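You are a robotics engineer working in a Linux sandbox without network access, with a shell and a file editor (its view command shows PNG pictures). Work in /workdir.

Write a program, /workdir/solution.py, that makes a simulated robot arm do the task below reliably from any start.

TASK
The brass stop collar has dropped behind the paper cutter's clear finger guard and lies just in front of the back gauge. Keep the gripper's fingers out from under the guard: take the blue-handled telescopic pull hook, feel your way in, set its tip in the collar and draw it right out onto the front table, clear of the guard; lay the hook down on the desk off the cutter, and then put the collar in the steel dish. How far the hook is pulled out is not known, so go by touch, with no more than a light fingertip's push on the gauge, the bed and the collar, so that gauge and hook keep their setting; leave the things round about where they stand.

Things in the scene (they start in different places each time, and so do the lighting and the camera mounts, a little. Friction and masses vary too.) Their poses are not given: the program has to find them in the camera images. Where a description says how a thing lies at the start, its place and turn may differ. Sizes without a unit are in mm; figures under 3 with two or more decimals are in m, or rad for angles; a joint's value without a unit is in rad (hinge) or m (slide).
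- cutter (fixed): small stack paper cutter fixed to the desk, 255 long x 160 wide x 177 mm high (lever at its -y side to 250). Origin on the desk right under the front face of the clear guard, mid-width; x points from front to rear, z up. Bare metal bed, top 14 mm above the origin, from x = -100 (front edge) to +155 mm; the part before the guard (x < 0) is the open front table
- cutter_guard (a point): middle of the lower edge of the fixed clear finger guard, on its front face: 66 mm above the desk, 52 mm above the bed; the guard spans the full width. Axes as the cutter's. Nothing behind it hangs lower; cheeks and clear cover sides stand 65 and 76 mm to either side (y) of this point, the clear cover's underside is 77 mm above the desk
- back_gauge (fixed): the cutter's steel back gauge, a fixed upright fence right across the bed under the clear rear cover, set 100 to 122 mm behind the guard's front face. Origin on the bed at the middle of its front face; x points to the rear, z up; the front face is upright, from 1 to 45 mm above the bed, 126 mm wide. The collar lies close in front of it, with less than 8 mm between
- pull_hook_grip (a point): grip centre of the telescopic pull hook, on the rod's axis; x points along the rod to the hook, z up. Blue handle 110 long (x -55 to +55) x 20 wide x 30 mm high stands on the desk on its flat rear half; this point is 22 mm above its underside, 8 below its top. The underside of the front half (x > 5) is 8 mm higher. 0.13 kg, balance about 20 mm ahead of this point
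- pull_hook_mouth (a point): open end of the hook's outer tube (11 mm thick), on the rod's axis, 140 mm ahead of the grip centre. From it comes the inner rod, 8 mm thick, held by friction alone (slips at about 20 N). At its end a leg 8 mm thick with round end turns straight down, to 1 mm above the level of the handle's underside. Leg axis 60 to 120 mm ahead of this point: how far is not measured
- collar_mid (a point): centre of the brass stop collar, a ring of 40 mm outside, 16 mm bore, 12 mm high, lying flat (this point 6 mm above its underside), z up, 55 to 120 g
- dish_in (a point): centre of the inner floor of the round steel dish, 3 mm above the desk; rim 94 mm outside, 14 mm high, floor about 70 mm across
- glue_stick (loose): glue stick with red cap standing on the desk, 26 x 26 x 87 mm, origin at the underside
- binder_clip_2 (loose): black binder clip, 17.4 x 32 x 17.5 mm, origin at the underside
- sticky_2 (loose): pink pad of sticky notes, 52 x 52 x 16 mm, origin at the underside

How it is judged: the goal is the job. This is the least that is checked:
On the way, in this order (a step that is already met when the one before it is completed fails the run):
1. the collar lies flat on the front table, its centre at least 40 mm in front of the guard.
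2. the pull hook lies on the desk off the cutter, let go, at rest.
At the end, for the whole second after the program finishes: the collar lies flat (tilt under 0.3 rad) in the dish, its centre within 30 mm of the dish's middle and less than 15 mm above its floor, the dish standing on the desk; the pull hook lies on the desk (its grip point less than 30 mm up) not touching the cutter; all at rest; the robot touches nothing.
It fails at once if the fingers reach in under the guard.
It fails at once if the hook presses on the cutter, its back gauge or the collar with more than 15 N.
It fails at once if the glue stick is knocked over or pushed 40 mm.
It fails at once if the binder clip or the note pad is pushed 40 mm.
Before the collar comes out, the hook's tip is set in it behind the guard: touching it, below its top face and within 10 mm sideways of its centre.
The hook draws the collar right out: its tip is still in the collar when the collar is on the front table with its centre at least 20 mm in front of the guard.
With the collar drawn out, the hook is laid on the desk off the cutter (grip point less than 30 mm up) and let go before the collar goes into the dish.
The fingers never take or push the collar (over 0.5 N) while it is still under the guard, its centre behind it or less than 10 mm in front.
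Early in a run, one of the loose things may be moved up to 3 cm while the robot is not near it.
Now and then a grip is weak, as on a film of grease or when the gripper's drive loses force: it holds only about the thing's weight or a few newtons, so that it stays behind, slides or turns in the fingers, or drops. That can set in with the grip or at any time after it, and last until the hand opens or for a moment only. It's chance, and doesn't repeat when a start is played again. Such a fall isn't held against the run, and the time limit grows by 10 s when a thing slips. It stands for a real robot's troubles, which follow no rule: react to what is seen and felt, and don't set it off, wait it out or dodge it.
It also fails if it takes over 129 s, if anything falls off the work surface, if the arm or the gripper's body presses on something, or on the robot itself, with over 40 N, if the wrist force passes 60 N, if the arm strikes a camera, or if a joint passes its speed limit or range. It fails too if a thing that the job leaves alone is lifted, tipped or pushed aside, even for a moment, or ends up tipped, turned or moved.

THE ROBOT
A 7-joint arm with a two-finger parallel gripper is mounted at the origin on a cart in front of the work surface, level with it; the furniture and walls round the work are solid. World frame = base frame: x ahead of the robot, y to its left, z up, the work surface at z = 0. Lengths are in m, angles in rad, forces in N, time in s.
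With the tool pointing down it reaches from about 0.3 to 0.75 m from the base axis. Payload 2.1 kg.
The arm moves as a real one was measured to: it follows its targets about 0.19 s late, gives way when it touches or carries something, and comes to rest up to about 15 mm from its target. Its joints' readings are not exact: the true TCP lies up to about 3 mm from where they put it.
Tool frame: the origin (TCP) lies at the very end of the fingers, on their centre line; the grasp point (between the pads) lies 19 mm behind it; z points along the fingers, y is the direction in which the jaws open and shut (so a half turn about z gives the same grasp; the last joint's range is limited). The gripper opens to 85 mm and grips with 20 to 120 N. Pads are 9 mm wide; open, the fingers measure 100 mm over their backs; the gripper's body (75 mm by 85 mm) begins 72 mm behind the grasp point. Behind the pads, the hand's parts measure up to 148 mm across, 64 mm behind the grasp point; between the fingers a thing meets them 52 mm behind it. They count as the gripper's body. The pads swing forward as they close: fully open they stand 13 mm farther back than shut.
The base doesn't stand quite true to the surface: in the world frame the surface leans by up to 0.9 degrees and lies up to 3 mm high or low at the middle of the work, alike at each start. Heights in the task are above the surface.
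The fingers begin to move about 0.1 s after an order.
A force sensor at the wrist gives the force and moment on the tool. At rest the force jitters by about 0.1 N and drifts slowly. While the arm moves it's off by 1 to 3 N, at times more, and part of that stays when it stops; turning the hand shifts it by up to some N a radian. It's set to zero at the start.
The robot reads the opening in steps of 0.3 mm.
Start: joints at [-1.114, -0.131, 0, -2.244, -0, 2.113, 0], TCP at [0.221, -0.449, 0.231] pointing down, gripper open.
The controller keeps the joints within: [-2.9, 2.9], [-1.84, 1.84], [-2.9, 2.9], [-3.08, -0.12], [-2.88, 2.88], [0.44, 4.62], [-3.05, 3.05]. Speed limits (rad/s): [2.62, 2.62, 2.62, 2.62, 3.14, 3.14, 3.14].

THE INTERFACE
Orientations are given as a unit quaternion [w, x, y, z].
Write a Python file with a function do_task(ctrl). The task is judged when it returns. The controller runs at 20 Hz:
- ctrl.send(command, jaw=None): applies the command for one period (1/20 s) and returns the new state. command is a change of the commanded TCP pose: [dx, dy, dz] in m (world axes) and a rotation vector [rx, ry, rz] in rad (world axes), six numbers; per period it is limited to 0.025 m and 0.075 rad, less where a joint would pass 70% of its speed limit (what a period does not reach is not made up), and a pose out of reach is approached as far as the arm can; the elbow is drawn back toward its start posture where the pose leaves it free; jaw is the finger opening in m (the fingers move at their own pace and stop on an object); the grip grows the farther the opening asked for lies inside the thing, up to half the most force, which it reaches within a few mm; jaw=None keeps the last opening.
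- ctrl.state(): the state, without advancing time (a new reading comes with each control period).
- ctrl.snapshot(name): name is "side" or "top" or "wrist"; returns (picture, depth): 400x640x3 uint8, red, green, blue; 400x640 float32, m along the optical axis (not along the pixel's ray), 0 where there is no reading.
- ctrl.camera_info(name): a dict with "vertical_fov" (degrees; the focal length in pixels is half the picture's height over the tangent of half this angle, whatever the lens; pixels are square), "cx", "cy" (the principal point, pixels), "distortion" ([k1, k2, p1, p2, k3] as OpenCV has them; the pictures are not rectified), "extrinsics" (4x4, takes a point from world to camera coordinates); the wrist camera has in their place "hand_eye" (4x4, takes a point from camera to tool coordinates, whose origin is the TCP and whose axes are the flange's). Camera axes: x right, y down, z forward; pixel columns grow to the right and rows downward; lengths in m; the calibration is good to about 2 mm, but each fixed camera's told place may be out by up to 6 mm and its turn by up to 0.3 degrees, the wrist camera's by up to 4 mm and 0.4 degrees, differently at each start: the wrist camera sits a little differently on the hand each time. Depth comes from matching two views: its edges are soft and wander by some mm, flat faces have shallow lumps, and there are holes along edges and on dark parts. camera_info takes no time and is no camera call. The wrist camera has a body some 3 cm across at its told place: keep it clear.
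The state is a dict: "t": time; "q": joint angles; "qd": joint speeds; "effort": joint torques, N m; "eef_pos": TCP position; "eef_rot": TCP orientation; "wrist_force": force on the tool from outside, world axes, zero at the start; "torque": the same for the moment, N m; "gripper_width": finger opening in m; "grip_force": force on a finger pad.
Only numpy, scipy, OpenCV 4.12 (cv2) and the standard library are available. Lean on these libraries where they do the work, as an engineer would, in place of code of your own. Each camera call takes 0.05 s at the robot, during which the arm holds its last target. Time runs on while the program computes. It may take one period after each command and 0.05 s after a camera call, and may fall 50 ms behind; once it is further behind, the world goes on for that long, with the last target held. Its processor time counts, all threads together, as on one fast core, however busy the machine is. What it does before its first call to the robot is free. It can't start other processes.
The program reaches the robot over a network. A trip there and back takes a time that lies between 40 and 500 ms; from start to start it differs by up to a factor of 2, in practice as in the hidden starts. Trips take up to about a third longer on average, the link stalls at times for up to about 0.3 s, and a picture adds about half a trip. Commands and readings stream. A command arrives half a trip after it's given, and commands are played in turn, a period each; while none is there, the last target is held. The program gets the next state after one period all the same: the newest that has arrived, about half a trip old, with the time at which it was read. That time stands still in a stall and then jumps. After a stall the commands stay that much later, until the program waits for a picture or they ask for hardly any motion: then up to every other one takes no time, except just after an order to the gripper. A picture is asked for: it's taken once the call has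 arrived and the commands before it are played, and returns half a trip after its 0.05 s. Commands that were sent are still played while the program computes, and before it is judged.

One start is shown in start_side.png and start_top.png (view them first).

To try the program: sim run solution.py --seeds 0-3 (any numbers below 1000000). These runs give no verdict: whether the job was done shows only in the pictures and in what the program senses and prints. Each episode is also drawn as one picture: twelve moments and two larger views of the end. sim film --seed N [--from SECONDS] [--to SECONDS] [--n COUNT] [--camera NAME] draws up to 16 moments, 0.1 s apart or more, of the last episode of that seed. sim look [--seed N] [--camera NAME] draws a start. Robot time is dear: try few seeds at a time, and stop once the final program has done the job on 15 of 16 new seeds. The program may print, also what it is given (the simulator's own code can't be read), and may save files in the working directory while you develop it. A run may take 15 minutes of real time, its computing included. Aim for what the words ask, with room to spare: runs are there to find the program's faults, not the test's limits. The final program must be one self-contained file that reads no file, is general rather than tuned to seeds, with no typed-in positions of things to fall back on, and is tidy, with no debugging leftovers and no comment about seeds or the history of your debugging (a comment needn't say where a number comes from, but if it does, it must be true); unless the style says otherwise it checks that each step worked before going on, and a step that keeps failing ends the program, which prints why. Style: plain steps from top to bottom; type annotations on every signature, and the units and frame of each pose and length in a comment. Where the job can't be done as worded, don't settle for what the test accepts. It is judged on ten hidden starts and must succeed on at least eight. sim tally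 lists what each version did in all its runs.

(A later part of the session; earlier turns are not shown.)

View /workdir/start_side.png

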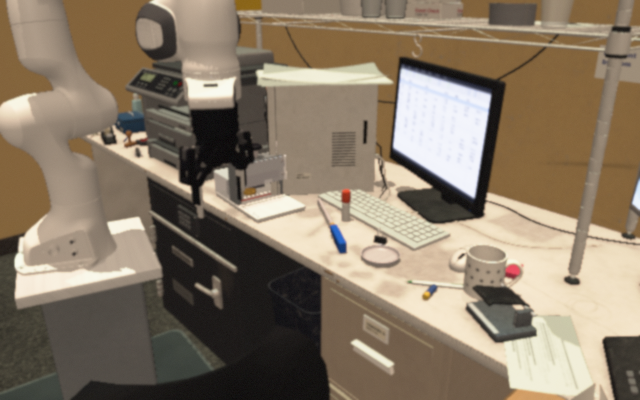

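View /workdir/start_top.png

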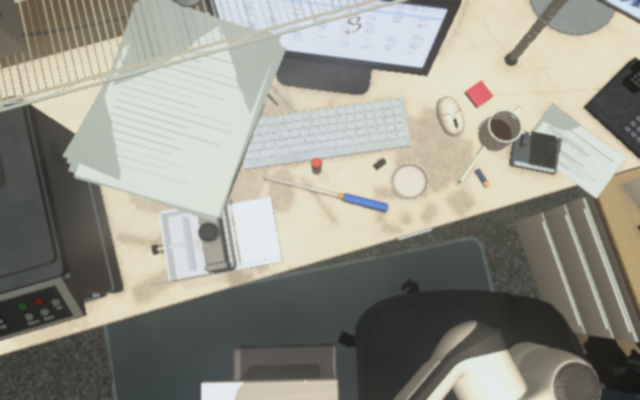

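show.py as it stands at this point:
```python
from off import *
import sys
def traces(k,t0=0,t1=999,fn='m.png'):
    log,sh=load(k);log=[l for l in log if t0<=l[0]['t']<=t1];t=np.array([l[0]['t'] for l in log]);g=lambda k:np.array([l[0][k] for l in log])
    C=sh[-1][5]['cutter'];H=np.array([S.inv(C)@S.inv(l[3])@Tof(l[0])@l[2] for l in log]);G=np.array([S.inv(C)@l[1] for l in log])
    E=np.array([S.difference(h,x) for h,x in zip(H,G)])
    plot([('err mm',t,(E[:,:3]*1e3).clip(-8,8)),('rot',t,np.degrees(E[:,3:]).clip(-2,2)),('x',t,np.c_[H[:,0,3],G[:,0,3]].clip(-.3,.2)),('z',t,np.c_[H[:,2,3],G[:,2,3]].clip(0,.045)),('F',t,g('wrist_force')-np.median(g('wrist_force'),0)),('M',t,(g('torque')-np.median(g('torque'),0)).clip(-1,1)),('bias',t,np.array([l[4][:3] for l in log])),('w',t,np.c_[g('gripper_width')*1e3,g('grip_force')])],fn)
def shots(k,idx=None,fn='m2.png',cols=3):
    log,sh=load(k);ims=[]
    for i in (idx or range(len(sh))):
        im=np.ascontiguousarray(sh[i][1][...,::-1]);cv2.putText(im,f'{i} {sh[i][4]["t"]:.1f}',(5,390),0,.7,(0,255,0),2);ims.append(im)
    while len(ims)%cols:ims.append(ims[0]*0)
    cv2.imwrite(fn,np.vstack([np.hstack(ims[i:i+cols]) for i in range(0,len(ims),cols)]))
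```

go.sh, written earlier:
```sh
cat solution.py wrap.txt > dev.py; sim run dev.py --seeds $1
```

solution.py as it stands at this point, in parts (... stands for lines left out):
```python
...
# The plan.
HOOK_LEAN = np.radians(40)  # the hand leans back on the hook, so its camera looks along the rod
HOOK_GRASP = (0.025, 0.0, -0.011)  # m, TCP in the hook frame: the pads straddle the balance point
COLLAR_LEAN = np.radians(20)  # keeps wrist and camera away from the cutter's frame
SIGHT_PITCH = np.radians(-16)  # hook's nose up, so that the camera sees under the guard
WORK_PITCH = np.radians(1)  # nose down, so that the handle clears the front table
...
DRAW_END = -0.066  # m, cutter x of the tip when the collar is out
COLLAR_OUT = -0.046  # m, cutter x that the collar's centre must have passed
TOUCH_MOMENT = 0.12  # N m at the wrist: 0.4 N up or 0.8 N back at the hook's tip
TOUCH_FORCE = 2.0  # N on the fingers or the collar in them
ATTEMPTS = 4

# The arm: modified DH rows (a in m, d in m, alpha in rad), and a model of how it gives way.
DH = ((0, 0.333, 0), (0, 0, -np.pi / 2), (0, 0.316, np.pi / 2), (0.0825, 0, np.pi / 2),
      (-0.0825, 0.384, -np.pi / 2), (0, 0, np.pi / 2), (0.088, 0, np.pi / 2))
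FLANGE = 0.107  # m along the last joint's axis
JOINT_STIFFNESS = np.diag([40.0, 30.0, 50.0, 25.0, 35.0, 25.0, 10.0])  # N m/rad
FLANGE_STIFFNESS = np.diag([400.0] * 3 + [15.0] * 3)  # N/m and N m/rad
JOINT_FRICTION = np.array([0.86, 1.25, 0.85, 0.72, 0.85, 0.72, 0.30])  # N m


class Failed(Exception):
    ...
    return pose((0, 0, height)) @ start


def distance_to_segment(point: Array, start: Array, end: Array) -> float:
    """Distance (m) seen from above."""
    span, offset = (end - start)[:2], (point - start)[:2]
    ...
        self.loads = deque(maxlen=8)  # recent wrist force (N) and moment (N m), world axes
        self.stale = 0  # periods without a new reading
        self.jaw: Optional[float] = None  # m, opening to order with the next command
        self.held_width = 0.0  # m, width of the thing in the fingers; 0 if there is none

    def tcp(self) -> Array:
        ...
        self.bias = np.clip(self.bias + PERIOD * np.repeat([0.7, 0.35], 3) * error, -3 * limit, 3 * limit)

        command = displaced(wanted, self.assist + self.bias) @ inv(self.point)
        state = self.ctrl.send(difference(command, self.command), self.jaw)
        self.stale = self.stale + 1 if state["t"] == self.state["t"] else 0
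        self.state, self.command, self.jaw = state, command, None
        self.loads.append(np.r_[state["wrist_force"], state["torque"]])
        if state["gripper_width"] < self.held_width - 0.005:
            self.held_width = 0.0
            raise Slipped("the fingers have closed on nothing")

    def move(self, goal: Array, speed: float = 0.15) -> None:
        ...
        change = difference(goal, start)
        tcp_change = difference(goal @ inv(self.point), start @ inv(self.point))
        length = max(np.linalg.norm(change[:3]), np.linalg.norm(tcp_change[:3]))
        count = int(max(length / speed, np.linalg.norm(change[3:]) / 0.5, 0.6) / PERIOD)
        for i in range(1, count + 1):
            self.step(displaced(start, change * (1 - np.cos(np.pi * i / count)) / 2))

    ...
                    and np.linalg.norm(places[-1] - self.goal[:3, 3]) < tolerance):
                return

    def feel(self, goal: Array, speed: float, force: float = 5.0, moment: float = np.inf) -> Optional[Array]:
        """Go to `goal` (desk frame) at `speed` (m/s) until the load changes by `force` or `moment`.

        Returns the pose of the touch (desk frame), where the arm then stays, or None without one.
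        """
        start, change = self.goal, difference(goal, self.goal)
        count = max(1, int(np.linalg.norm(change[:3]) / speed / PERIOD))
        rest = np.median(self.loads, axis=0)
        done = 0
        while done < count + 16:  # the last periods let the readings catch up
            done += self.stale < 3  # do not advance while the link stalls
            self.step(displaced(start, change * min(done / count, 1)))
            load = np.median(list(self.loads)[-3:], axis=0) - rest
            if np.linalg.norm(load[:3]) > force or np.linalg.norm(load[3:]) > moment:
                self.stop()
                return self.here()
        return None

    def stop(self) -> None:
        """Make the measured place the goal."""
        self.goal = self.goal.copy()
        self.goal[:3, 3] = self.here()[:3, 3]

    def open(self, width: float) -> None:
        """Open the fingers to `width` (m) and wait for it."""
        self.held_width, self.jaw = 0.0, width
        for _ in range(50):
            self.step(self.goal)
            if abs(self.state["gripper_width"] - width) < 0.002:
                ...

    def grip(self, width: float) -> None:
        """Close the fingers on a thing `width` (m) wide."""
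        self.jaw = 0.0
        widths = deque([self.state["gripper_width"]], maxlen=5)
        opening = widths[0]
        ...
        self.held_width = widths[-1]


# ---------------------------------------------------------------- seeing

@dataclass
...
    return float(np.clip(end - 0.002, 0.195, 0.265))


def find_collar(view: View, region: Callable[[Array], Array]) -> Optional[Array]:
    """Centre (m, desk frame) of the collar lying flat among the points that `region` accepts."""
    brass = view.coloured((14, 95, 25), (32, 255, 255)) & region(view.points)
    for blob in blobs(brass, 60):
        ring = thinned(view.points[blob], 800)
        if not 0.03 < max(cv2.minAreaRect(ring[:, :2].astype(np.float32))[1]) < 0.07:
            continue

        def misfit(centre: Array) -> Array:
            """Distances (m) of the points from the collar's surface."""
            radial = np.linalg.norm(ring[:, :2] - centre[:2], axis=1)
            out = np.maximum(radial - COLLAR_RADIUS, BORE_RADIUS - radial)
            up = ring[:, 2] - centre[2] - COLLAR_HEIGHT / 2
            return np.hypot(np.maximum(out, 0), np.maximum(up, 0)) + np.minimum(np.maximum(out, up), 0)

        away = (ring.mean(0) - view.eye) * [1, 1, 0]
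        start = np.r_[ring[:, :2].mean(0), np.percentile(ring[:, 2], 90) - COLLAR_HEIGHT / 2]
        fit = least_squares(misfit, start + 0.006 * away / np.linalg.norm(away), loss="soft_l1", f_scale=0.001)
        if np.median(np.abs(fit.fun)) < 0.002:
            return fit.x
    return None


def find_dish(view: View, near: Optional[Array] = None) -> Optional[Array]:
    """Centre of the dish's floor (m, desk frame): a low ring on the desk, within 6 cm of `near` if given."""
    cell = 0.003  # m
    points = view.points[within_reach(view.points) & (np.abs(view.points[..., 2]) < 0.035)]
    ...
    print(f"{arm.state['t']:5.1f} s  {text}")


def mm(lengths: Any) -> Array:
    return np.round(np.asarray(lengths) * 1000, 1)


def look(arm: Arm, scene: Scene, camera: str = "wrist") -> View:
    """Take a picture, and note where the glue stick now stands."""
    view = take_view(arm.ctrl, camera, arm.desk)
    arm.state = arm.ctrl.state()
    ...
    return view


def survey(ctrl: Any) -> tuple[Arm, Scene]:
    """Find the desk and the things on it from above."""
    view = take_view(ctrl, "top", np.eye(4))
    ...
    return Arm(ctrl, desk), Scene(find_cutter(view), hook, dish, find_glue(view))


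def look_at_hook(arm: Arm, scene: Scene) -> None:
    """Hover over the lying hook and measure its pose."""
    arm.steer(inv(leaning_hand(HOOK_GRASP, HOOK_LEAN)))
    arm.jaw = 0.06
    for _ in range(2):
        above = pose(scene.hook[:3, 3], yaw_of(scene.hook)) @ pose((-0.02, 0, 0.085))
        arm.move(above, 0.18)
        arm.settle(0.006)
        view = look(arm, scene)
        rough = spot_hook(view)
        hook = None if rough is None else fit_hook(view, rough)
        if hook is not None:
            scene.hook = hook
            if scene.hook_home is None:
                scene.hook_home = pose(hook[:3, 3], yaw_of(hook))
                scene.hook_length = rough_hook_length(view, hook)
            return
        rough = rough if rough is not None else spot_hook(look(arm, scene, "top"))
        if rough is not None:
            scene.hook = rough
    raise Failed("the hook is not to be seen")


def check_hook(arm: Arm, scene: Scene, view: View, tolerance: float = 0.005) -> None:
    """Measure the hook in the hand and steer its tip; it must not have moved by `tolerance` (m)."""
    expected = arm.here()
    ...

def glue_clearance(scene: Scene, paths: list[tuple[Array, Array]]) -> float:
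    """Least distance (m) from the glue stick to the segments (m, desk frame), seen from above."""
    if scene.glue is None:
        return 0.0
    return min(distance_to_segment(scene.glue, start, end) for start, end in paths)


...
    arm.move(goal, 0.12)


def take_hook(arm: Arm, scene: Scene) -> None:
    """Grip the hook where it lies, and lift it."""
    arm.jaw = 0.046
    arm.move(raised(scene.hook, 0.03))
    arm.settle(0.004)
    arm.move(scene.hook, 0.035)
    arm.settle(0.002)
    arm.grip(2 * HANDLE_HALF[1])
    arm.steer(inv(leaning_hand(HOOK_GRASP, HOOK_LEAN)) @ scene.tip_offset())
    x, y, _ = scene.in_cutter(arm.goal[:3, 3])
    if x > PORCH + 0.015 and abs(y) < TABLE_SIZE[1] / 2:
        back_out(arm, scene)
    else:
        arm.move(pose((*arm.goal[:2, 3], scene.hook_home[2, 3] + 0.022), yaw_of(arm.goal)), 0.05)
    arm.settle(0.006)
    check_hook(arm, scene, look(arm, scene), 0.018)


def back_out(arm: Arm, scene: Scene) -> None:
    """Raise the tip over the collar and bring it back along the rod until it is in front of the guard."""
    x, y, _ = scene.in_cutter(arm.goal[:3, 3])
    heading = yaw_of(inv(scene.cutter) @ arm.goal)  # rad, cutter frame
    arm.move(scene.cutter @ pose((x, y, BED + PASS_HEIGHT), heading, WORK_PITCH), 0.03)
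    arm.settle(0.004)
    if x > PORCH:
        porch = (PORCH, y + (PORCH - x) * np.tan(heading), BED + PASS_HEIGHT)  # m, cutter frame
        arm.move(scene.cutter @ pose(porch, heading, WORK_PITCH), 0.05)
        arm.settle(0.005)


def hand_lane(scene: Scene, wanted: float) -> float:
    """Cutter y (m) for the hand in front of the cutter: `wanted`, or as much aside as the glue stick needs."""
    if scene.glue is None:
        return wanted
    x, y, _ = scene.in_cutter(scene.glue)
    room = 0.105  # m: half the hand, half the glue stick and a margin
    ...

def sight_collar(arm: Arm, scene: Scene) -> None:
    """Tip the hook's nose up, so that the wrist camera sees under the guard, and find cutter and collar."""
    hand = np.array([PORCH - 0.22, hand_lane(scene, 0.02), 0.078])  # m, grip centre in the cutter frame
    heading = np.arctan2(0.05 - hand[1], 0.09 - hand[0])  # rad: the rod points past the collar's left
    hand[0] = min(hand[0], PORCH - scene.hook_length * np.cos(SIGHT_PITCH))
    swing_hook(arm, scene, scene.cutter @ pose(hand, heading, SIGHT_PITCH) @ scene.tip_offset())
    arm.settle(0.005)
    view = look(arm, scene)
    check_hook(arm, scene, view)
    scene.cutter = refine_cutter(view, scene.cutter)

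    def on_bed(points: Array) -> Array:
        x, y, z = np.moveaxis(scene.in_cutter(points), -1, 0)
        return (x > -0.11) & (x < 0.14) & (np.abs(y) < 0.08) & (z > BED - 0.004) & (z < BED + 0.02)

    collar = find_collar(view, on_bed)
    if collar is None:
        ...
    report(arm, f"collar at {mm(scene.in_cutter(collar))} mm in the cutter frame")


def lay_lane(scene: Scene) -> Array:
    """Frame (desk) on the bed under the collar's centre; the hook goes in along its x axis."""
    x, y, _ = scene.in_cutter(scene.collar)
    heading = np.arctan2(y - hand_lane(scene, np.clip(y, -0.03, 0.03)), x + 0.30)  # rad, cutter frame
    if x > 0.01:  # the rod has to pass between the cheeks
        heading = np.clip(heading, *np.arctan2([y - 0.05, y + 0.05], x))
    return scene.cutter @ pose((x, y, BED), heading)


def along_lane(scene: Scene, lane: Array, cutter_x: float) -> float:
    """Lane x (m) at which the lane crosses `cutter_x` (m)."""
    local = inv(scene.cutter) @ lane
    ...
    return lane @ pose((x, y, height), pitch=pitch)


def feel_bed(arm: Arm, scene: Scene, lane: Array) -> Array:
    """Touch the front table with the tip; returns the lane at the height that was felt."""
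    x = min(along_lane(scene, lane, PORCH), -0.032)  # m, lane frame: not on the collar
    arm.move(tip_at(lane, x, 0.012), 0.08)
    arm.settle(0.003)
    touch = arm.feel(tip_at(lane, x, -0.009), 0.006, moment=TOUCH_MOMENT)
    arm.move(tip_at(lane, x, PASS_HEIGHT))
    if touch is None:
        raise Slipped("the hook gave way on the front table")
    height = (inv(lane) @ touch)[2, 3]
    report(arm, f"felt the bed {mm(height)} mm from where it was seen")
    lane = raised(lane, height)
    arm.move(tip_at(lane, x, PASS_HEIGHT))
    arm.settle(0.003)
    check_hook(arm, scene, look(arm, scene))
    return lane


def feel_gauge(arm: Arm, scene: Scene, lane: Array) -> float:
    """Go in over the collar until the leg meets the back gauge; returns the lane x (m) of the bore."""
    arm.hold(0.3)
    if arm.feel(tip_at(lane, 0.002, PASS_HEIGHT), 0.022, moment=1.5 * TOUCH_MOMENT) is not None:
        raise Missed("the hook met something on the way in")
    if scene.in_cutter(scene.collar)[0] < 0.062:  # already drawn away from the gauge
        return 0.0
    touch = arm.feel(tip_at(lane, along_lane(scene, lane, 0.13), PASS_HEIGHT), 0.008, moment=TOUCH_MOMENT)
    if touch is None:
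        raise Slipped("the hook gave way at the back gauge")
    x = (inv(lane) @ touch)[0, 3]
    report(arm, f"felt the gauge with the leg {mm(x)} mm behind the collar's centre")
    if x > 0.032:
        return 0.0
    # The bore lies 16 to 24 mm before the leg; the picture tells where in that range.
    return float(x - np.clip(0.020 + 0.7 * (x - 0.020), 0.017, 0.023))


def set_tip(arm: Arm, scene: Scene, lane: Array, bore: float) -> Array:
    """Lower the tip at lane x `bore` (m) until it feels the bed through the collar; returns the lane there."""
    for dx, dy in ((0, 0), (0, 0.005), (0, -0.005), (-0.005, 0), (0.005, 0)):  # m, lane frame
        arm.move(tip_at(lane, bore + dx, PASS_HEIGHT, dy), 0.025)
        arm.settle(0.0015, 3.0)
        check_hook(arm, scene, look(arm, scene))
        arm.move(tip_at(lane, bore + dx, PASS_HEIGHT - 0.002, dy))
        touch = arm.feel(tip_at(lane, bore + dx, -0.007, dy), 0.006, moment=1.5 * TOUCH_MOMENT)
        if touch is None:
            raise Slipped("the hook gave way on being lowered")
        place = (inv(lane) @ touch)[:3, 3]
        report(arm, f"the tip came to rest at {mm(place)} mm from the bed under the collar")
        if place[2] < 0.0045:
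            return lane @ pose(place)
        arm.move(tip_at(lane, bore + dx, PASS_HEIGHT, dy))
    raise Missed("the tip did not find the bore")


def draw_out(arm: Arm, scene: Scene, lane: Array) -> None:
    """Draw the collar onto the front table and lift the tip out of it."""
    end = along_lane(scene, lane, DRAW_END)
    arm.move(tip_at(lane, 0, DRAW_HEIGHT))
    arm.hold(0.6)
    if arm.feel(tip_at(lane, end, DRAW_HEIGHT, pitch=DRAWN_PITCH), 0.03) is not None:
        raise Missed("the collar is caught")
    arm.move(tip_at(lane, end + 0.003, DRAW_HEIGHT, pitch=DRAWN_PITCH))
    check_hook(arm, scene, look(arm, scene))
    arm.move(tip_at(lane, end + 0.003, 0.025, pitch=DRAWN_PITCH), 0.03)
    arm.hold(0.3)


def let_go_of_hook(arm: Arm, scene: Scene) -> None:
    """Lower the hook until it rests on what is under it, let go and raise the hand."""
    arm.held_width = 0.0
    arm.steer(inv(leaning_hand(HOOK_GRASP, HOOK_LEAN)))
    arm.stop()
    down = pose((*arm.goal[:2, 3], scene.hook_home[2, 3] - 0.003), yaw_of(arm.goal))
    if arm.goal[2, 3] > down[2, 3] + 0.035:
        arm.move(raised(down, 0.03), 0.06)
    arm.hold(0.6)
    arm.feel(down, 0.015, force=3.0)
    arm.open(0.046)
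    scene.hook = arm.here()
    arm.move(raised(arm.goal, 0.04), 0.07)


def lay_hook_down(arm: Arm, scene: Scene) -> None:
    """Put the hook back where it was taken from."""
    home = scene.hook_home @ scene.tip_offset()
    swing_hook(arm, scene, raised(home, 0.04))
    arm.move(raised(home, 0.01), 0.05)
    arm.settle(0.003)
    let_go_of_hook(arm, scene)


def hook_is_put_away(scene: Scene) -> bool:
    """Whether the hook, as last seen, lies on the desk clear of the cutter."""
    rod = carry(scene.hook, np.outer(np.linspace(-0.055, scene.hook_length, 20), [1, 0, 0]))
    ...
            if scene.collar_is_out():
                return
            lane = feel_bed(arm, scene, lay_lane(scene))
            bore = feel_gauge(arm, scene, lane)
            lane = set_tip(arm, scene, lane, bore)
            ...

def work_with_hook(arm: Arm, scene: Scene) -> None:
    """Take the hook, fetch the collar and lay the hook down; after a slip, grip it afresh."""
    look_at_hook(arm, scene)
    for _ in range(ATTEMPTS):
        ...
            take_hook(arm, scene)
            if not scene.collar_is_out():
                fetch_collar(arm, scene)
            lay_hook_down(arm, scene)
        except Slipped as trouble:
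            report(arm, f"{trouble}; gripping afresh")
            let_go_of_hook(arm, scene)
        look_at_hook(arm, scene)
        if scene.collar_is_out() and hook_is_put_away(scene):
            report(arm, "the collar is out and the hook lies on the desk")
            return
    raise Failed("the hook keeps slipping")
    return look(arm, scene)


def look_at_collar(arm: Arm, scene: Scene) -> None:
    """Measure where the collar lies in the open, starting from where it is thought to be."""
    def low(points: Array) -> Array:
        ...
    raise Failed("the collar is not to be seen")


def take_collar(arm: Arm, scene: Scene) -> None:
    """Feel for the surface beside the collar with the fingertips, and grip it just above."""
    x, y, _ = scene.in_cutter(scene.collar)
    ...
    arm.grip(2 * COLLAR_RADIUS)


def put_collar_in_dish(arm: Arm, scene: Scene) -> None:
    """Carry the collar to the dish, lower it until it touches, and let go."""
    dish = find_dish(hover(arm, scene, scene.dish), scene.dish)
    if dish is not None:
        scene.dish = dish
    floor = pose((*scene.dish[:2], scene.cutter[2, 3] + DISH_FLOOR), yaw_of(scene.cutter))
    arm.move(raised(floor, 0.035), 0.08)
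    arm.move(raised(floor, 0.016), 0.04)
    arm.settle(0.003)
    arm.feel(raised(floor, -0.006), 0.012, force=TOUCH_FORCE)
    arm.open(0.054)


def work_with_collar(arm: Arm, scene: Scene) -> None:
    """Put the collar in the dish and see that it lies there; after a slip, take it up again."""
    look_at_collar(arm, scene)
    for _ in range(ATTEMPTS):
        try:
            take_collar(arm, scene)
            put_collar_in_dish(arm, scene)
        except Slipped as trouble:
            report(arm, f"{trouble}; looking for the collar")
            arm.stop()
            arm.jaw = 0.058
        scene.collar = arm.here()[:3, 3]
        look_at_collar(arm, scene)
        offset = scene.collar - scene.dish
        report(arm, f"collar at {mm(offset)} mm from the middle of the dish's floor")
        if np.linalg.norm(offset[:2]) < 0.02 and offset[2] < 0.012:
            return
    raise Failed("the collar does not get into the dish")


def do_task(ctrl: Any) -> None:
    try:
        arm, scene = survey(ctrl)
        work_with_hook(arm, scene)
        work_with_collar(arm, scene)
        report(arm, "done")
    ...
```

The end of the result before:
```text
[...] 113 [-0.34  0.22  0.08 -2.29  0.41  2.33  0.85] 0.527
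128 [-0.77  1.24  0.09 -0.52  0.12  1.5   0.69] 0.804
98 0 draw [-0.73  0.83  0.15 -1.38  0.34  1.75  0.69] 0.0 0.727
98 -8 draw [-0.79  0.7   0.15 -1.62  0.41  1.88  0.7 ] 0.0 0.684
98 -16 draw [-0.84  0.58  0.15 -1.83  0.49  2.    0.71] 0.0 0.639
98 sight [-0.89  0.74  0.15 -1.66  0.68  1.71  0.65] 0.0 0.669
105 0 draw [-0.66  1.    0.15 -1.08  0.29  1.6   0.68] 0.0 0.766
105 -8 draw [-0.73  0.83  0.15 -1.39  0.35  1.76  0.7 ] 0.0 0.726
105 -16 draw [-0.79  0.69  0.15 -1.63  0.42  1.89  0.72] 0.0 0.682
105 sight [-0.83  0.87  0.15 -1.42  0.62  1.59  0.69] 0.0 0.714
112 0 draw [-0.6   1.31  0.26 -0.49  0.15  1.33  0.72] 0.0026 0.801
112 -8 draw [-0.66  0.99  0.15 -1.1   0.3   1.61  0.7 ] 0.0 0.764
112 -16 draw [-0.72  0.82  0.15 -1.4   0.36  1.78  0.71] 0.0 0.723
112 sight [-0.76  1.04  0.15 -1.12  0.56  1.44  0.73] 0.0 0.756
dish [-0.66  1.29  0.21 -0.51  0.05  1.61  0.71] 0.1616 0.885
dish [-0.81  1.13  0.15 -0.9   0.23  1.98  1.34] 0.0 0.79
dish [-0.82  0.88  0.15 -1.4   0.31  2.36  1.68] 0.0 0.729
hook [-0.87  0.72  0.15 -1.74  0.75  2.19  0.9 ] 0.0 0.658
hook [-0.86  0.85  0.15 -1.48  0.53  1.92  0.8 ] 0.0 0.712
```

```bash
cd /workdir; python3 - <<'E'
import re
s=open('solution.py').read()
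def rep(a,b):
    global s
    assert s.count(a)==1,(s.count(a),a)
    s=s.replace(a,b)
def func(name,new):
    global s
    m=re.search(r'^def '+name+r'\(.*?(?=^def |^# -----|^@dataclass|\Z)',s,re.S|re.M);assert m,name
    s=s[:m.start()]+(new.strip('\n')+'\n\n\n' if new else '')+s[m.end():]
rep('''        state = self.ctrl.send(difference(command, self.command), self.jaw)
        self.stale = self.stale + 1 if state["t"] == self.state["t"] else 0
        self.state, self.command, self.jaw = state, command, None
''','''        change = difference(command, self.command)
        change /= max(1.0, np.linalg.norm(change[:3]) / 0.02, np.linalg.norm(change[3:]) / 0.07)
        state = self.ctrl.send(change, self.jaw)
        self.stale = self.stale + 1 if state["t"] == self.state["t"] else 0
        self.state, self.command, self.jaw = state, displaced(self.command, change), None
''')
rep('''        if state["gripper_width"] < self.held_width - 0.005:
            self.held_width = 0.0
''','''        if state["gripper_width"] < self.least_width:
            self.least_width = 0.0
''')
rep("self.held_width = 0.0  # m, width of the thing in the fingers; 0 if there is none","self.least_width = 0.0  # m, opening below which the thing held is gone; 0 with none")
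rep('''        count = int(max(length / speed, np.linalg.norm(change[3:]) / 0.5, 0.6) / PERIOD)
''','''        duration = max(length / speed, np.sqrt(length / 0.07), np.linalg.norm(change[3:]) / 0.6, 0.3)
        count = int(duration / PERIOD)
''')
rep('''    def feel(self, goal: Array, speed: float, force: float = 5.0, moment: float = np.inf) -> Optional[Array]:
        """Go to `goal` (desk frame) at `speed` (m/s) until the load changes by `force` or `moment`.

        Returns the pose of the touch (desk frame), where the arm then stays, or None without one.
        """''','''    def feel(self, goal: Array, speed: float, force: float = 4.0, moment: float = np.inf,
             linger: float = 0.8) -> Optional[Array]:
        """Go to `goal` (desk frame) at `speed` (m/s) until the load changes by `force` or `moment`.

        The readings get `linger` (s) to catch up at the end. Returns the pose of the touch
        (desk frame), where the arm then stays, or None without one.
        """''')
rep("        while done < count + 16:  # the last periods let the readings catch up\n","        while done < count + linger / PERIOD:\n")
rep('''                self.stop()
                return self.here()
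        return None

    def stop(self) -> None:
        """Make the measured place the goal."""
        self.goal = self.goal.copy()
        self.goal[:3, 3] = self.here()[:3, 3]
''','''                self.goal = self.goal.copy()
                self.goal[:3, 3] = self.here()[:3, 3]
                return self.here()
        return None
''')
rep("self.held_width, self.jaw = 0.0, width","self.least_width, self.jaw = 0.0, width")
a=s.index('        self.jaw = 0.0\n        widths = deque');b=s.index('# ---------------------------------------------------------------- seeing')
s=s[:a]+'''        for self.jaw in np.arange(self.state["gripper_width"], width - 0.008, -0.004):
            self.step(self.goal)
        self.jaw = 0.0
        widths = deque(maxlen=4)
        for _ in range(40):
            self.step(self.goal)
            if not self.stale:
                widths.append(self.state["gripper_width"])
            if len(widths) == widths.maxlen and np.ptp(widths) < 0.0007 and widths[-1] < width + 0.004:
                break
        if not 0.7 * width < self.state["gripper_width"] < width + 0.004:  # the pads give by some mm
            raise Slipped(f"the fingers closed to {mm(self.state['gripper_width'])} mm")
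        self.least_width = 0.6 * width


'''+s[b:]
rep('''        for self.jaw in np.arange(self.state["gripper_width"], width - 0.008, -0.004):
''','''        for opening in np.arange(self.state["gripper_width"], width - 0.008, -0.004):
            self.jaw = float(opening)
''')
func('mm','')
rep('''def distance_to_segment(''','''def mm(lengths: Any) -> Array:
    """Lengths (m) in mm, for printing."""
    return np.round(np.asarray(lengths) * 1000, 1)


def distance_to_segment(''')
rep("ATTEMPTS = 4\n","""GLUE_ROOM = 0.105  # m from the hand's middle to the glue stick's: half of each and a margin
ATTEMPTS = 4
""")
rep("FLANGE = 0.107  # m along the last joint's axis\n","""FLANGE = 0.107  # m along the last joint's axis
WRIST = (0.0, 0.0, -0.298)  # m, where the last two joints' axes come closest, tool frame
SHOULDER = (0.0, 0.0, 0.333)  # m, world frame
EASY_REACH = 0.74  # m from shoulder to wrist; the elbow is straight at about 0.81
""")
func('find_collar','''
def find_collar(view: View, region: Callable[[Array], Array]) -> Optional[Array]:
    """Centre (m, desk frame) of the collar among the points that `region` accepts."""
    brass = view.coloured((14, 95, 25), (32, 255, 255)) & region(view.points)
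    for blob in blobs(brass, 40):
        ring = view.points[brass]  # the rod may cut the collar's picture in two
        ring = thinned(ring[np.linalg.norm(ring - np.median(view.points[blob], axis=0), axis=1) < 0.036], 800)
        ahead = (np.median(ring, axis=0) - view.eye)[:2]
        ahead /= np.linalg.norm(ahead)
        axes = np.array([ahead, [-ahead[1], ahead[0]]])  # away from the camera, and across
        (near, right), (far, left) = np.percentile(ring[:, :2] @ axes.T, [3, 97], axis=0)
        if not 0.027 < max(far - near, left - right) < 0.055:
            continue

        def misfit(centre: Array) -> Array:
            """Distances (m) of the points from the collar's top and outer wall."""
            out = np.linalg.norm(ring[:, :2] - centre[:2], axis=1) - COLLAR_RADIUS
            up = ring[:, 2] - centre[2] - COLLAR_HEIGHT / 2
            return np.hypot(np.maximum(out, 0), np.maximum(up, 0)) + np.minimum(np.maximum(out, up), 0)

        start = np.r_[[near + 0.95 * COLLAR_RADIUS, (left + right) / 2] @ axes,
                      np.percentile(ring[:, 2], 80) - COLLAR_HEIGHT / 2]
        return least_squares(misfit, start, loss="cauchy", f_scale=0.001, x_scale=0.001).x
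    return None
''')
func('look_at_hook','''
def look_at_hook(arm: Arm, scene: Scene) -> None:
    """Hover over the lying hook and measure its pose."""
    arm.steer(inv(leaning_hand(HOOK_GRASP, HOOK_LEAN)))
    arm.jaw = HOOK_OPENING
    for _ in range(3):
        arm.move(pose(scene.hook[:3, 3], yaw_of(scene.hook)) @ pose((-0.015, 0, 0.075)), 0.18)
        arm.hold(0.4)
        view = look(arm, scene)
        rough = spot_hook(view)
        hook = None if rough is None else fit_hook(view, rough)
        if hook is not None:
            scene.hook = hook
            if scene.hook_home is None:
                scene.hook_home = pose(hook[:3, 3], yaw_of(hook))
                scene.hook_length = rough_hook_length(view, hook)
            return
        if rough is None:
            rough = spot_hook(look_from_above(arm, scene))
        if rough is not None:
            scene.hook = rough
    raise Failed("the hook is not to be seen")
''')
rep('''def survey(''','''def look_from_above(arm: Arm, scene: Scene) -> View:
    """Take the hand out of the top camera's way, take a picture and come back."""
    start = raised(arm.goal, 0.05)
    arm.move(start)
    arm.move(pose((*(0.55 * start[:2, 3] - (0.03, 0.2)), start[2, 3] + 0.05), yaw_of(start) - 0.5), 0.2)
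    view = look(arm, scene, "top")
    arm.move(start, 0.2)
    return view


def survey(''')
rep("COLLAR_LEAN =","HOOK_OPENING, COLLAR_OPENING = 0.046, 0.056  # m, of the fingers\nCOLLAR_LEAN =")
func('check_hook','''
def check_hook(arm: Arm, scene: Scene, view: View, tolerance: float = 0.0022) -> Array:
    """The tip's pose in the tool frame; the middle of the tube must not have moved by `tolerance` (m)."""
    expected = arm.here() @ inv(scene.tip_offset())
    hook = fit_hook(view, expected)
    if hook is None:
        raise Slipped("the hook is not where it was gripped")
    tube = np.array([0.12, 0, 0])  # m, hook frame
    shift = carry(inv(expected) @ hook, tube) - tube
    report(arm, f"DBG shift {mm(shift)}")
    if np.linalg.norm(shift) > tolerance:
        raise Slipped(f"the hook has moved by {mm(shift)} mm in the fingers")
    return inv(arm.tcp()) @ hook @ scene.tip_offset()
''')
func('take_hook','''
def take_hook(arm: Arm, scene: Scene) -> None:
    """Grip the hook where it lies, lift it and measure how it sits in the hand."""
    arm.move(raised(scene.hook, 0.025))
    arm.move(scene.hook, 0.03)
    arm.settle(0.003, 1.6)
    arm.grip(2 * HANDLE_HALF[1])
    arm.steer(inv(arm.tcp()) @ scene.hook @ scene.tip_offset())
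    arm.goal = scene.hook @ scene.tip_offset()
    x, y, _ = scene.in_cutter(arm.goal[:3, 3])
    if x > PORCH + 0.01 and abs(y) < TABLE_SIZE[1] / 2:
        back_out(arm, scene)
    else:
        arm.move(pose((*arm.goal[:2, 3], scene.hook_home[2, 3] + 0.02), yaw_of(arm.goal)), 0.05)
    arm.hold(0.2)
    arm.steer(check_hook(arm, scene, look(arm, scene), 0.009))
''')
rep('''    arm.steer(inv(arm.tcp()) @ scene.hook @ scene.tip_offset())
    arm.goal = scene.hook @ scene.tip_offset()
''','''    arm.steer(arm.point @ scene.tip_offset())
''')
func('back_out','''
def back_out(arm: Arm, scene: Scene) -> None:
    """Raise the tip over the collar and bring it back along the rod until it is in front of the guard."""
    x, y, _ = scene.in_cutter(arm.goal[:3, 3])
    heading = yaw_of(inv(scene.cutter) @ arm.goal)  # rad, cutter frame
    arm.move(scene.cutter @ pose((x, y, BED + PASS_HEIGHT), heading, WORK_PITCH), 0.03)
    arm.settle(0.004, 1.2)
    if x > PORCH:
        porch = (PORCH, y + (PORCH - x) * np.tan(heading), BED + PASS_HEIGHT)  # m, cutter frame
        arm.move(scene.cutter @ pose(porch, heading, WORK_PITCH), 0.06)
        arm.hold(0.2)
''')
func('hand_lane','''
def roomy(scene: Scene, hooks: list[Array]) -> Array:
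    """The first of the hook poses (desk frame) with room for the hand and the arm, or else the best."""
    def shortfall(hook: Array) -> float:
        """Metres that are lacking, of reach or of distance from the glue stick."""
        wrist = carry(hook @ leaning_hand(HOOK_GRASP, HOOK_LEAN), WRIST)
        room = glue_clearance(scene, [(carry(hook, (-0.08, 0, 0)), carry(hook, (0.15, 0, 0)))])
        return max(np.linalg.norm(wrist - SHOULDER) - EASY_REACH, 2 * (GLUE_ROOM - room), 0.0)

    return min(hooks, key=shortfall)
''')
rep('''    if scene.glue is None:
        return 0.0
    return min(distance''','''    if scene.glue is None:
        return np.inf
    return min(distance''')
rep('''    hand = np.array([PORCH - 0.22, hand_lane(scene, 0.02), 0.078])  # m, grip centre in the cutter frame
    heading = np.arctan2(0.05 - hand[1], 0.09 - hand[0])  # rad: the rod points past the collar's left
    hand[0] = min(hand[0], PORCH - scene.hook_length * np.cos(SIGHT_PITCH))
    swing_hook(arm, scene, scene.cutter @ pose(hand, heading, SIGHT_PITCH) @ scene.tip_offset())
    arm.settle(0.005)
    view = look(arm, scene)
    check_hook(arm, scene, view)
''','''    # The rod points at the bed's right rear, beside the collar, so as not to hide it (m, cutter frame).
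    x = PORCH - max(0.22, 0.93 * scene.hook_length)
    hook = roomy(scene, [scene.cutter @ pose((x, y, 0.068), np.arctan2(-0.085 - y, 0.09 - x), SIGHT_PITCH)
                         for y in np.arange(0.01, 0.075, 0.01)])
    swing_hook(arm, scene, hook @ scene.tip_offset())
    arm.hold(0.5)
    view = look(arm, scene)
    arm.steer(displaced(arm.point, difference(check_hook(arm, scene, view), arm.point) / 2))
''')
func('lay_lane','''
def lay_lane(scene: Scene) -> Array:
    """Frame (desk) on the bed under the collar's centre; the hook goes in and out along its x axis."""
    x, y, _ = scene.in_cutter(scene.collar)
    way = x - DRAW_END  # m, along cutter x
    ends = sorted(np.arange(-0.04, 0.041, 0.005), key=lambda end: abs(end - y))  # m, cutter y: between the cheeks
    hooks = [scene.cutter @ pose((DRAW_END, end, BED), np.arctan2(y - end, way), DRAWN_PITCH) @ inv(scene.tip_offset())
             for end in ends if end == ends[0] or abs(y - end) < 0.35 * way]
    return pose(carry(scene.cutter, (x, y, BED)), yaw_of(roomy(scene, hooks)))
''')
func('feel_bed','''
def feel_bed(arm: Arm, scene: Scene, lane: Array) -> Array:
    """Touch the front table with the tip; returns the lane at the height that was felt."""
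    x = min(along_lane(scene, lane, PORCH + 0.01), -0.032)  # m, lane frame: not on the collar
    arm.move(tip_at(lane, x - 0.01, 0.03), 0.1)
    arm.move(tip_at(lane, x, 0.009))
    arm.hold(0.8)
    touch = arm.feel(tip_at(lane, x, -0.009), 0.008, moment=TOUCH_MOMENT)
    if touch is None:
        raise Slipped("the hook gave way on the front table")
    height = (inv(lane) @ touch)[2, 3]
    report(arm, f"felt the bed {mm(height)} mm above where it was seen")
    if abs(height) > 0.007:
        raise Slipped("the tip is not where it should be")
    lane = raised(lane, height)
    arm.move(tip_at(lane, x, PASS_HEIGHT))
    arm.settle(0.003, 1.5)
    return lane
''')
func('feel_gauge','''
def feel_gauge(arm: Arm, scene: Scene, lane: Array) -> float:
    """Go in over the collar until the leg meets the back gauge; returns the lane x (m) of the bore."""
    arm.hold(0.2)
    if arm.feel(tip_at(lane, 0.005, PASS_HEIGHT), 0.025, moment=1.5 * TOUCH_MOMENT, linger=0) is not None:
        raise Missed("the hook met something on the way in")
    if scene.in_cutter(scene.collar)[0] < 0.064:  # already drawn away from the gauge
        return 0.0
    touch = arm.feel(tip_at(lane, along_lane(scene, lane, 0.132), PASS_HEIGHT), 0.01, moment=TOUCH_MOMENT)
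    if touch is None:
        raise Slipped("the hook gave way at the back gauge")
    x = (inv(lane) @ touch)[0, 3]
    report(arm, f"felt the gauge with the leg {mm(x)} mm behind the collar's centre")
    if x < 0.006:
        raise Missed("the hook met something before the gauge")
    if x > 0.032:
        return 0.0
    # The bore lies 16 to 24 mm before the leg, square to the gauge; the picture tells where in that range.
    slant = (inv(scene.cutter) @ lane)[0, 0]
    return float(x - np.clip(0.020 + 0.7 * (x * slant - 0.020), 0.017, 0.023) / slant)
''')
func('set_tip','''
def set_tip(arm: Arm, scene: Scene, lane: Array, bore: float) -> Array:
    """Lower the tip at lane x `bore` (m) until it feels the bed through the collar; returns the lane there."""
    for dx, dy in ((0, 0), (0, 0.005), (0, -0.005), (-0.005, 0), (0.005, 0)):  # m, lane frame
        arm.move(tip_at(lane, bore + dx, PASS_HEIGHT, dy), 0.025)
        arm.settle(0.0015, 2.0)
        check_hook(arm, scene, look(arm, scene))
        arm.hold(0.3)
        touch = arm.feel(tip_at(lane, bore + dx, -0.008, dy), 0.008, moment=1.5 * TOUCH_MOMENT)
        if touch is None:
            raise Slipped("the hook gave way on being lowered")
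        place = (inv(lane) @ touch)[:3, 3]
        report(arm, f"the tip touched down at {mm(place)} mm from the bed under the collar's centre")
        if place[2] < 0.005:
            return lane @ pose(place)
        arm.move(tip_at(lane, bore + dx, PASS_HEIGHT, dy))
    raise Missed("the tip did not find the bore")
''')
func('draw_out','''
def draw_out(arm: Arm, scene: Scene, lane: Array) -> None:
    """Draw the collar onto the front table and lift the tip out of it."""
    end = along_lane(scene, lane, DRAW_END)
    arm.move(tip_at(lane, 0, DRAW_HEIGHT))
    arm.hold(0.9)
    if arm.feel(tip_at(lane, end, DRAW_HEIGHT, pitch=DRAWN_PITCH), 0.038, linger=0.3) is not None:
        raise Missed("the collar is caught")
    arm.move(tip_at(lane, end + 0.003, DRAW_HEIGHT, pitch=DRAWN_PITCH))
    check_hook(arm, scene, look(arm, scene))
    arm.move(tip_at(lane, end + 0.003, 0.03, pitch=DRAWN_PITCH), 0.035)
''')
func('let_go_of_hook','''
def let_go_of_hook(arm: Arm, scene: Scene) -> None:
    """Lower the hook, if it is still in the fingers, until it rests on what is under it, and let go."""
    arm.least_width = 0.0
    arm.steer(inv(leaning_hand(HOOK_GRASP, HOOK_LEAN)))
    scene.hook = pose((*arm.goal[:2, 3], scene.hook_home[2, 3]), yaw_of(arm.goal))
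    if arm.state["gripper_width"] > HANDLE_HALF[1]:
        if over_cutter(scene, scene.hook):
            scene.hook = scene.hook @ pose((0, 0, 0.003), pitch=-BED / (scene.hook_length + HANDLE_HALF[0]))
        if arm.goal[2, 3] > scene.hook[2, 3] + 0.03:
            arm.move(raised(scene.hook, 0.025), 0.06)
        arm.hold(0.7)
        arm.feel(raised(scene.hook, -0.003), 0.012, force=2.5, linger=0.5)
    arm.open(HOOK_OPENING)
    arm.move(raised(arm.goal, 0.035), 0.07)
''')
func('lay_hook_down','''
def lay_hook_down(arm: Arm, scene: Scene) -> None:
    """Put the hook back where it was taken from."""
    home = scene.hook_home @ scene.tip_offset()
    swing_hook(arm, scene, raised(home, 0.04))
    arm.move(raised(home, 0.008), 0.04)
    let_go_of_hook(arm, scene)
''')
func('hook_is_put_away','''
def over_cutter(scene: Scene, hook: Array) -> bool:
    """Whether a part of the hook at the pose `hook` (desk frame) is over the cutter's bed or right beside it."""
    rod = carry(hook, np.outer(np.linspace(-HANDLE_HALF[0], scene.hook_length, 20), [1, 0, 0]))
    x, y, _ = scene.in_cutter(rod).T
    return bool(np.any((x > -TABLE_SIZE[0] - 0.008) & (np.abs(y) < TABLE_SIZE[1] / 2 + 0.008)))
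''')
rep('''        if scene.collar_is_out() and hook_is_put_away(scene):
''','''        on_desk = scene.hook[2, 3] < scene.hook_home[2, 3] + 0.005 and not over_cutter(scene, scene.hook)
        if scene.collar_is_out() and on_desk:
''')
func('hover','''
def hand_headings(scene: Scene, point: Array) -> Array:
    """Headings (rad, desk frame) for the hand at `point` (m, desk frame), the best first."""
    if scene.in_cutter(point)[0] > -TABLE_SIZE[0] - 0.03:
        return yaw_of(scene.cutter) - np.radians([0, 30])  # leaning away from the cutter
    return np.arctan2(point[1], point[0]) + np.radians([55, 25, 85, 115])  # leaning toward the robot


def hover(arm: Arm, scene: Scene, point: Array) -> View:
    """Bring the fingers above and a little short of `point` (m, desk frame), and look at it."""
    arm.steer(inv(leaning_hand((0, 0, 0), COLLAR_LEAN)))
    goal = pose((*point[:2], scene.cutter[2, 3] + 0.06), hand_headings(scene, point)[0]) @ pose((-0.035, 0, 0))
    if glue_clearance(scene, [(arm.goal[:3, 3], goal[:3, 3])]) < 0.07:
        goal[2, 3] = GLUE_HEIGHT + 0.025
    if arm.goal[2, 3] < goal[2, 3] - 0.01:
        arm.move(raised(arm.goal, goal[2, 3] - arm.goal[2, 3]), 0.07)
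    arm.move(goal, 0.18)
    arm.hold(0.4)
    return look(arm, scene)
''')
func('look_at_collar','''
def look_at_collar(arm: Arm, scene: Scene) -> View:
    """Measure where the collar lies in the open, starting from where it is thought to be."""
    def low(points: Array) -> Array:
        return (np.abs(points[..., 2] - 0.015) < 0.03) & within_reach(points)

    arm.jaw = COLLAR_OPENING
    for _ in range(3):
        expected = scene.collar
        view = hover(arm, scene, expected)
        collar = find_collar(view, low)
        if collar is not None and np.linalg.norm((collar - expected)[:2]) < 0.05:
            scene.collar = collar
            return view
        if collar is None:
            collar = find_collar(look_from_above(arm, scene), low)
        if collar is not None:
            scene.collar = collar
    raise Failed("the collar is not to be seen")
''')
func('take_collar','''
def take_collar(arm: Arm, scene: Scene, view: View) -> None:
    """Feel for the surface beside the collar with the fingertips, and grip it just above."""
    x, y, _ = scene.in_cutter(scene.collar)
    if x > -0.03 and abs(y) < TABLE_SIZE[1] / 2:
        raise Failed("the collar lies too close to the guard for the fingers")

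    def hindrance(grasp: Array) -> float:
        """Zero if there is room for fingers and knuckles at `grasp` (desk frame), else more the less there is."""
        x, y, z = carry(inv(grasp), view.points.reshape(-1, 3)).T
        in_the_way = np.sum((np.abs(x) < 0.01) & (np.abs(np.abs(y) - 0.033) < 0.008) & (z > 0.007) & (z < 0.04))
        knuckles = carry(grasp, (-0.025, -0.06, 0)), carry(grasp, (-0.025, 0.06, 0))
        return in_the_way // 25 + 100 * (glue_clearance(scene, [knuckles]) < 0.04)

    under = min((pose(scene.collar - (0, 0, COLLAR_HEIGHT / 2), heading)
                 for heading in hand_headings(scene, scene.collar)), key=hindrance)
    arm.move(raised(under, 0.03))
    arm.move(raised(under, 0.006), 0.025)
    arm.settle(0.003, 1.2)
    touch = arm.feel(raised(under, -0.012), 0.008, force=TOUCH_FORCE)
    height = -0.004 if touch is None else touch[2, 3] - under[2, 3]  # m
    report(arm, f"the fingers touched down {mm(height)} mm above the collar's underside")
    arm.move(raised(under, min(height + 0.005, 0.005)))  # the pads swing forward as they close
    arm.hold(0.6)
    arm.grip(2 * COLLAR_RADIUS)
''')
func('put_collar_in_dish','''
def put_collar_in_dish(arm: Arm, scene: Scene) -> None:
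    """Carry the collar to the dish, lower it until it touches, and let go."""
    dish = find_dish(hover(arm, scene, scene.dish), scene.dish)
    if dish is not None:
        scene.dish = dish
    floor = pose(scene.dish, yaw_of(arm.goal))
    arm.move(raised(floor, 0.03))
    arm.move(raised(floor, 0.01), 0.025)
    arm.settle(0.003, 1.2)
    arm.feel(raised(floor, -0.008), 0.009, force=TOUCH_FORCE)
    arm.open(COLLAR_OPENING - 0.004)
''')
func('work_with_collar','''
def work_with_collar(arm: Arm, scene: Scene) -> None:
    """Put the collar in the dish and see that it lies there; after a slip, take it up again."""
    view = look_at_collar(arm, scene)
    for _ in range(ATTEMPTS):
        try:
            take_collar(arm, scene, view)
            put_collar_in_dish(arm, scene)
        except Slipped as trouble:
            report(arm, f"{trouble}; looking for the collar")
        scene.collar = arm.here()[:3, 3]
        view = look_at_collar(arm, scene)
        dish = find_dish(view, scene.dish)
        offset = scene.collar - (scene.dish if dish is None else dish)
        report(arm, f"collar at {mm(offset)} mm from the middle of the dish's floor")
        if np.linalg.norm(offset[:2]) < 0.02 and offset[2] < 0.011:
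            return
    raise Failed("the collar does not get into the dish")
''')
rep("TOUCH_FORCE = 2.0","TOUCH_FORCE = 1.5")
open('solution.py','w').write(s)
E
python3 - <<'E'
from show import *
log,sh=load(0);desk=log[0][3];C=sh[-1][5]['cutter']
for i in (3,7,8,9,10,11):
    v=view(sh[i],desk);t=time.time();print(i,S.carry(S.inv(C),S.find_collar(v,lambda p:(np.abs(p[...,2]-.012)<.014)&S.within_reach(p))),time.time()-t)
v=view(sh[-1],desk);print(S.find_dish(v,sh[-1][5]['dish']),sh[-1][5]['dish'])
E
sh go.sh 1-2
```

```text
3 [0.0935 0.0252 0.0213] 0.03673720359802246
7 [-0.0603  0.0278  0.0211] 0.04871797561645508
8 [-0.0601  0.0281  0.0206] 0.015338897705078125
9 [-0.0573  0.0265  0.0254] 0.017984628677368164
10 [-0.057   0.0248  0.0237] 0.014851570129394531
11 [-0.0604  0.0244  0.023 ] 0.018321514129638672
[ 0.579  -0.4342  0.0036] [ 0.5754 -0.4232  0.0021]
seed 1: ran (106.82 s, 1.64 s of it while the program computed)
  peaks (forces smoothed over 0.04 s; joint_speed as a share of its limit): {'wrist_N': 13.12, 'joint_speed': 0.2}
  printed:
      9.8 s  DBG shift [ 1.1  2.6 -1.1]
     12.6 s  DBG shift [ 0.  -0.1  0. ]
     12.6 s  collar at [ 82.9 -24.4  18.6] mm in the cutter frame
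     16.4 s  felt the bed 4.9 mm above where it was seen
     25.5 s  felt the gauge with the leg 17.3 mm behind the collar's centre
     27.6 s  DBG shift [-2.8  0.8  9.5]
     27.6 s  the hook has moved by [-2.8  0.8  9.5] mm in the fingers; gripping afresh
     44.0 s  DBG shift [ 2.1 -2.3 -2.1]
     46.5 s  DBG shift [ 0.1 -0.  -0. ]
     46.5 s  collar at [ 84.8 -32.1  18.2] mm in the cutter frame
     51.4 s  felt the bed -3.6 mm above where it was seen
     60.3 s  felt the gauge with the leg 14.7 mm behind the collar's centre
     62.6 s  DBG shift [-0.   0.1 -0. ]
     66.2 s  the tip touched down at [-2.5 -0.  -0.9] mm from the bed under the collar's centre
     72.5 s  DBG shift [-0.1 -0.1  0. ]
     75.5 s  DBG shift [ 0.  -0.1  0. ]
     75.5 s  collar at [-58.9  -0.8  18.8] mm in the cutter frame
     83.5 s  the collar is out and the hook lies on the desk
     91.1 s  the fingers touched down 0.5 mm above the collar's underside
    105.0 s  collar at [4.7 3.4 5.5] mm from the middle of the dish's floor
    105.0 s  done
    d/r002_1441.pkl
seed 2: ran (70.33 s, 1.12 s of it while the program computed)
  peaks (forces smoothed over 0.04 s; joint_speed as a share of its limit): {'wrist_N': 6.33, 'joint_speed': 0.2}
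  printed:
      9.0 s  DBG shift [ 0.  -1.  -0.6]
     11.5 s  DBG shift [ 0. -0. -0.]
     11.5 s  collar at [88.4 11.2 19.7] mm in the cutter frame
     16.4 s  felt the bed -2.8 mm above where it was seen
     25.1 s  felt the gauge with the leg 15.3 mm behind the collar's centre
     27.5 s  DBG shift [-0.   0.1 -0. ]
     31.4 s  the tip touched down at [-1.6  0.2 -0.7] mm from the bed under the collar's centre
     37.6 s  DBG shift [0.1 0.  0.1]
     40.8 s  DBG shift [-0. -0. -0.]
     40.8 s  collar at [-55.2  13.3  19.1] mm in the cutter frame
     48.5 s  the collar is out and the hook lies on the desk
     55.5 s  the fingers touched down 1.4 mm above the collar's underside
     68.7 s  collar at [6.6 0.2 5.3] mm from the middle of the dish's floor
     68.7 s  done
    d/r001_1442.pkl
seed 1 drawn, picture: /workdir/pics/film_5_1.png
seed 2 drawn, picture: /workdir/pics/film_5_2.png
2 run
```

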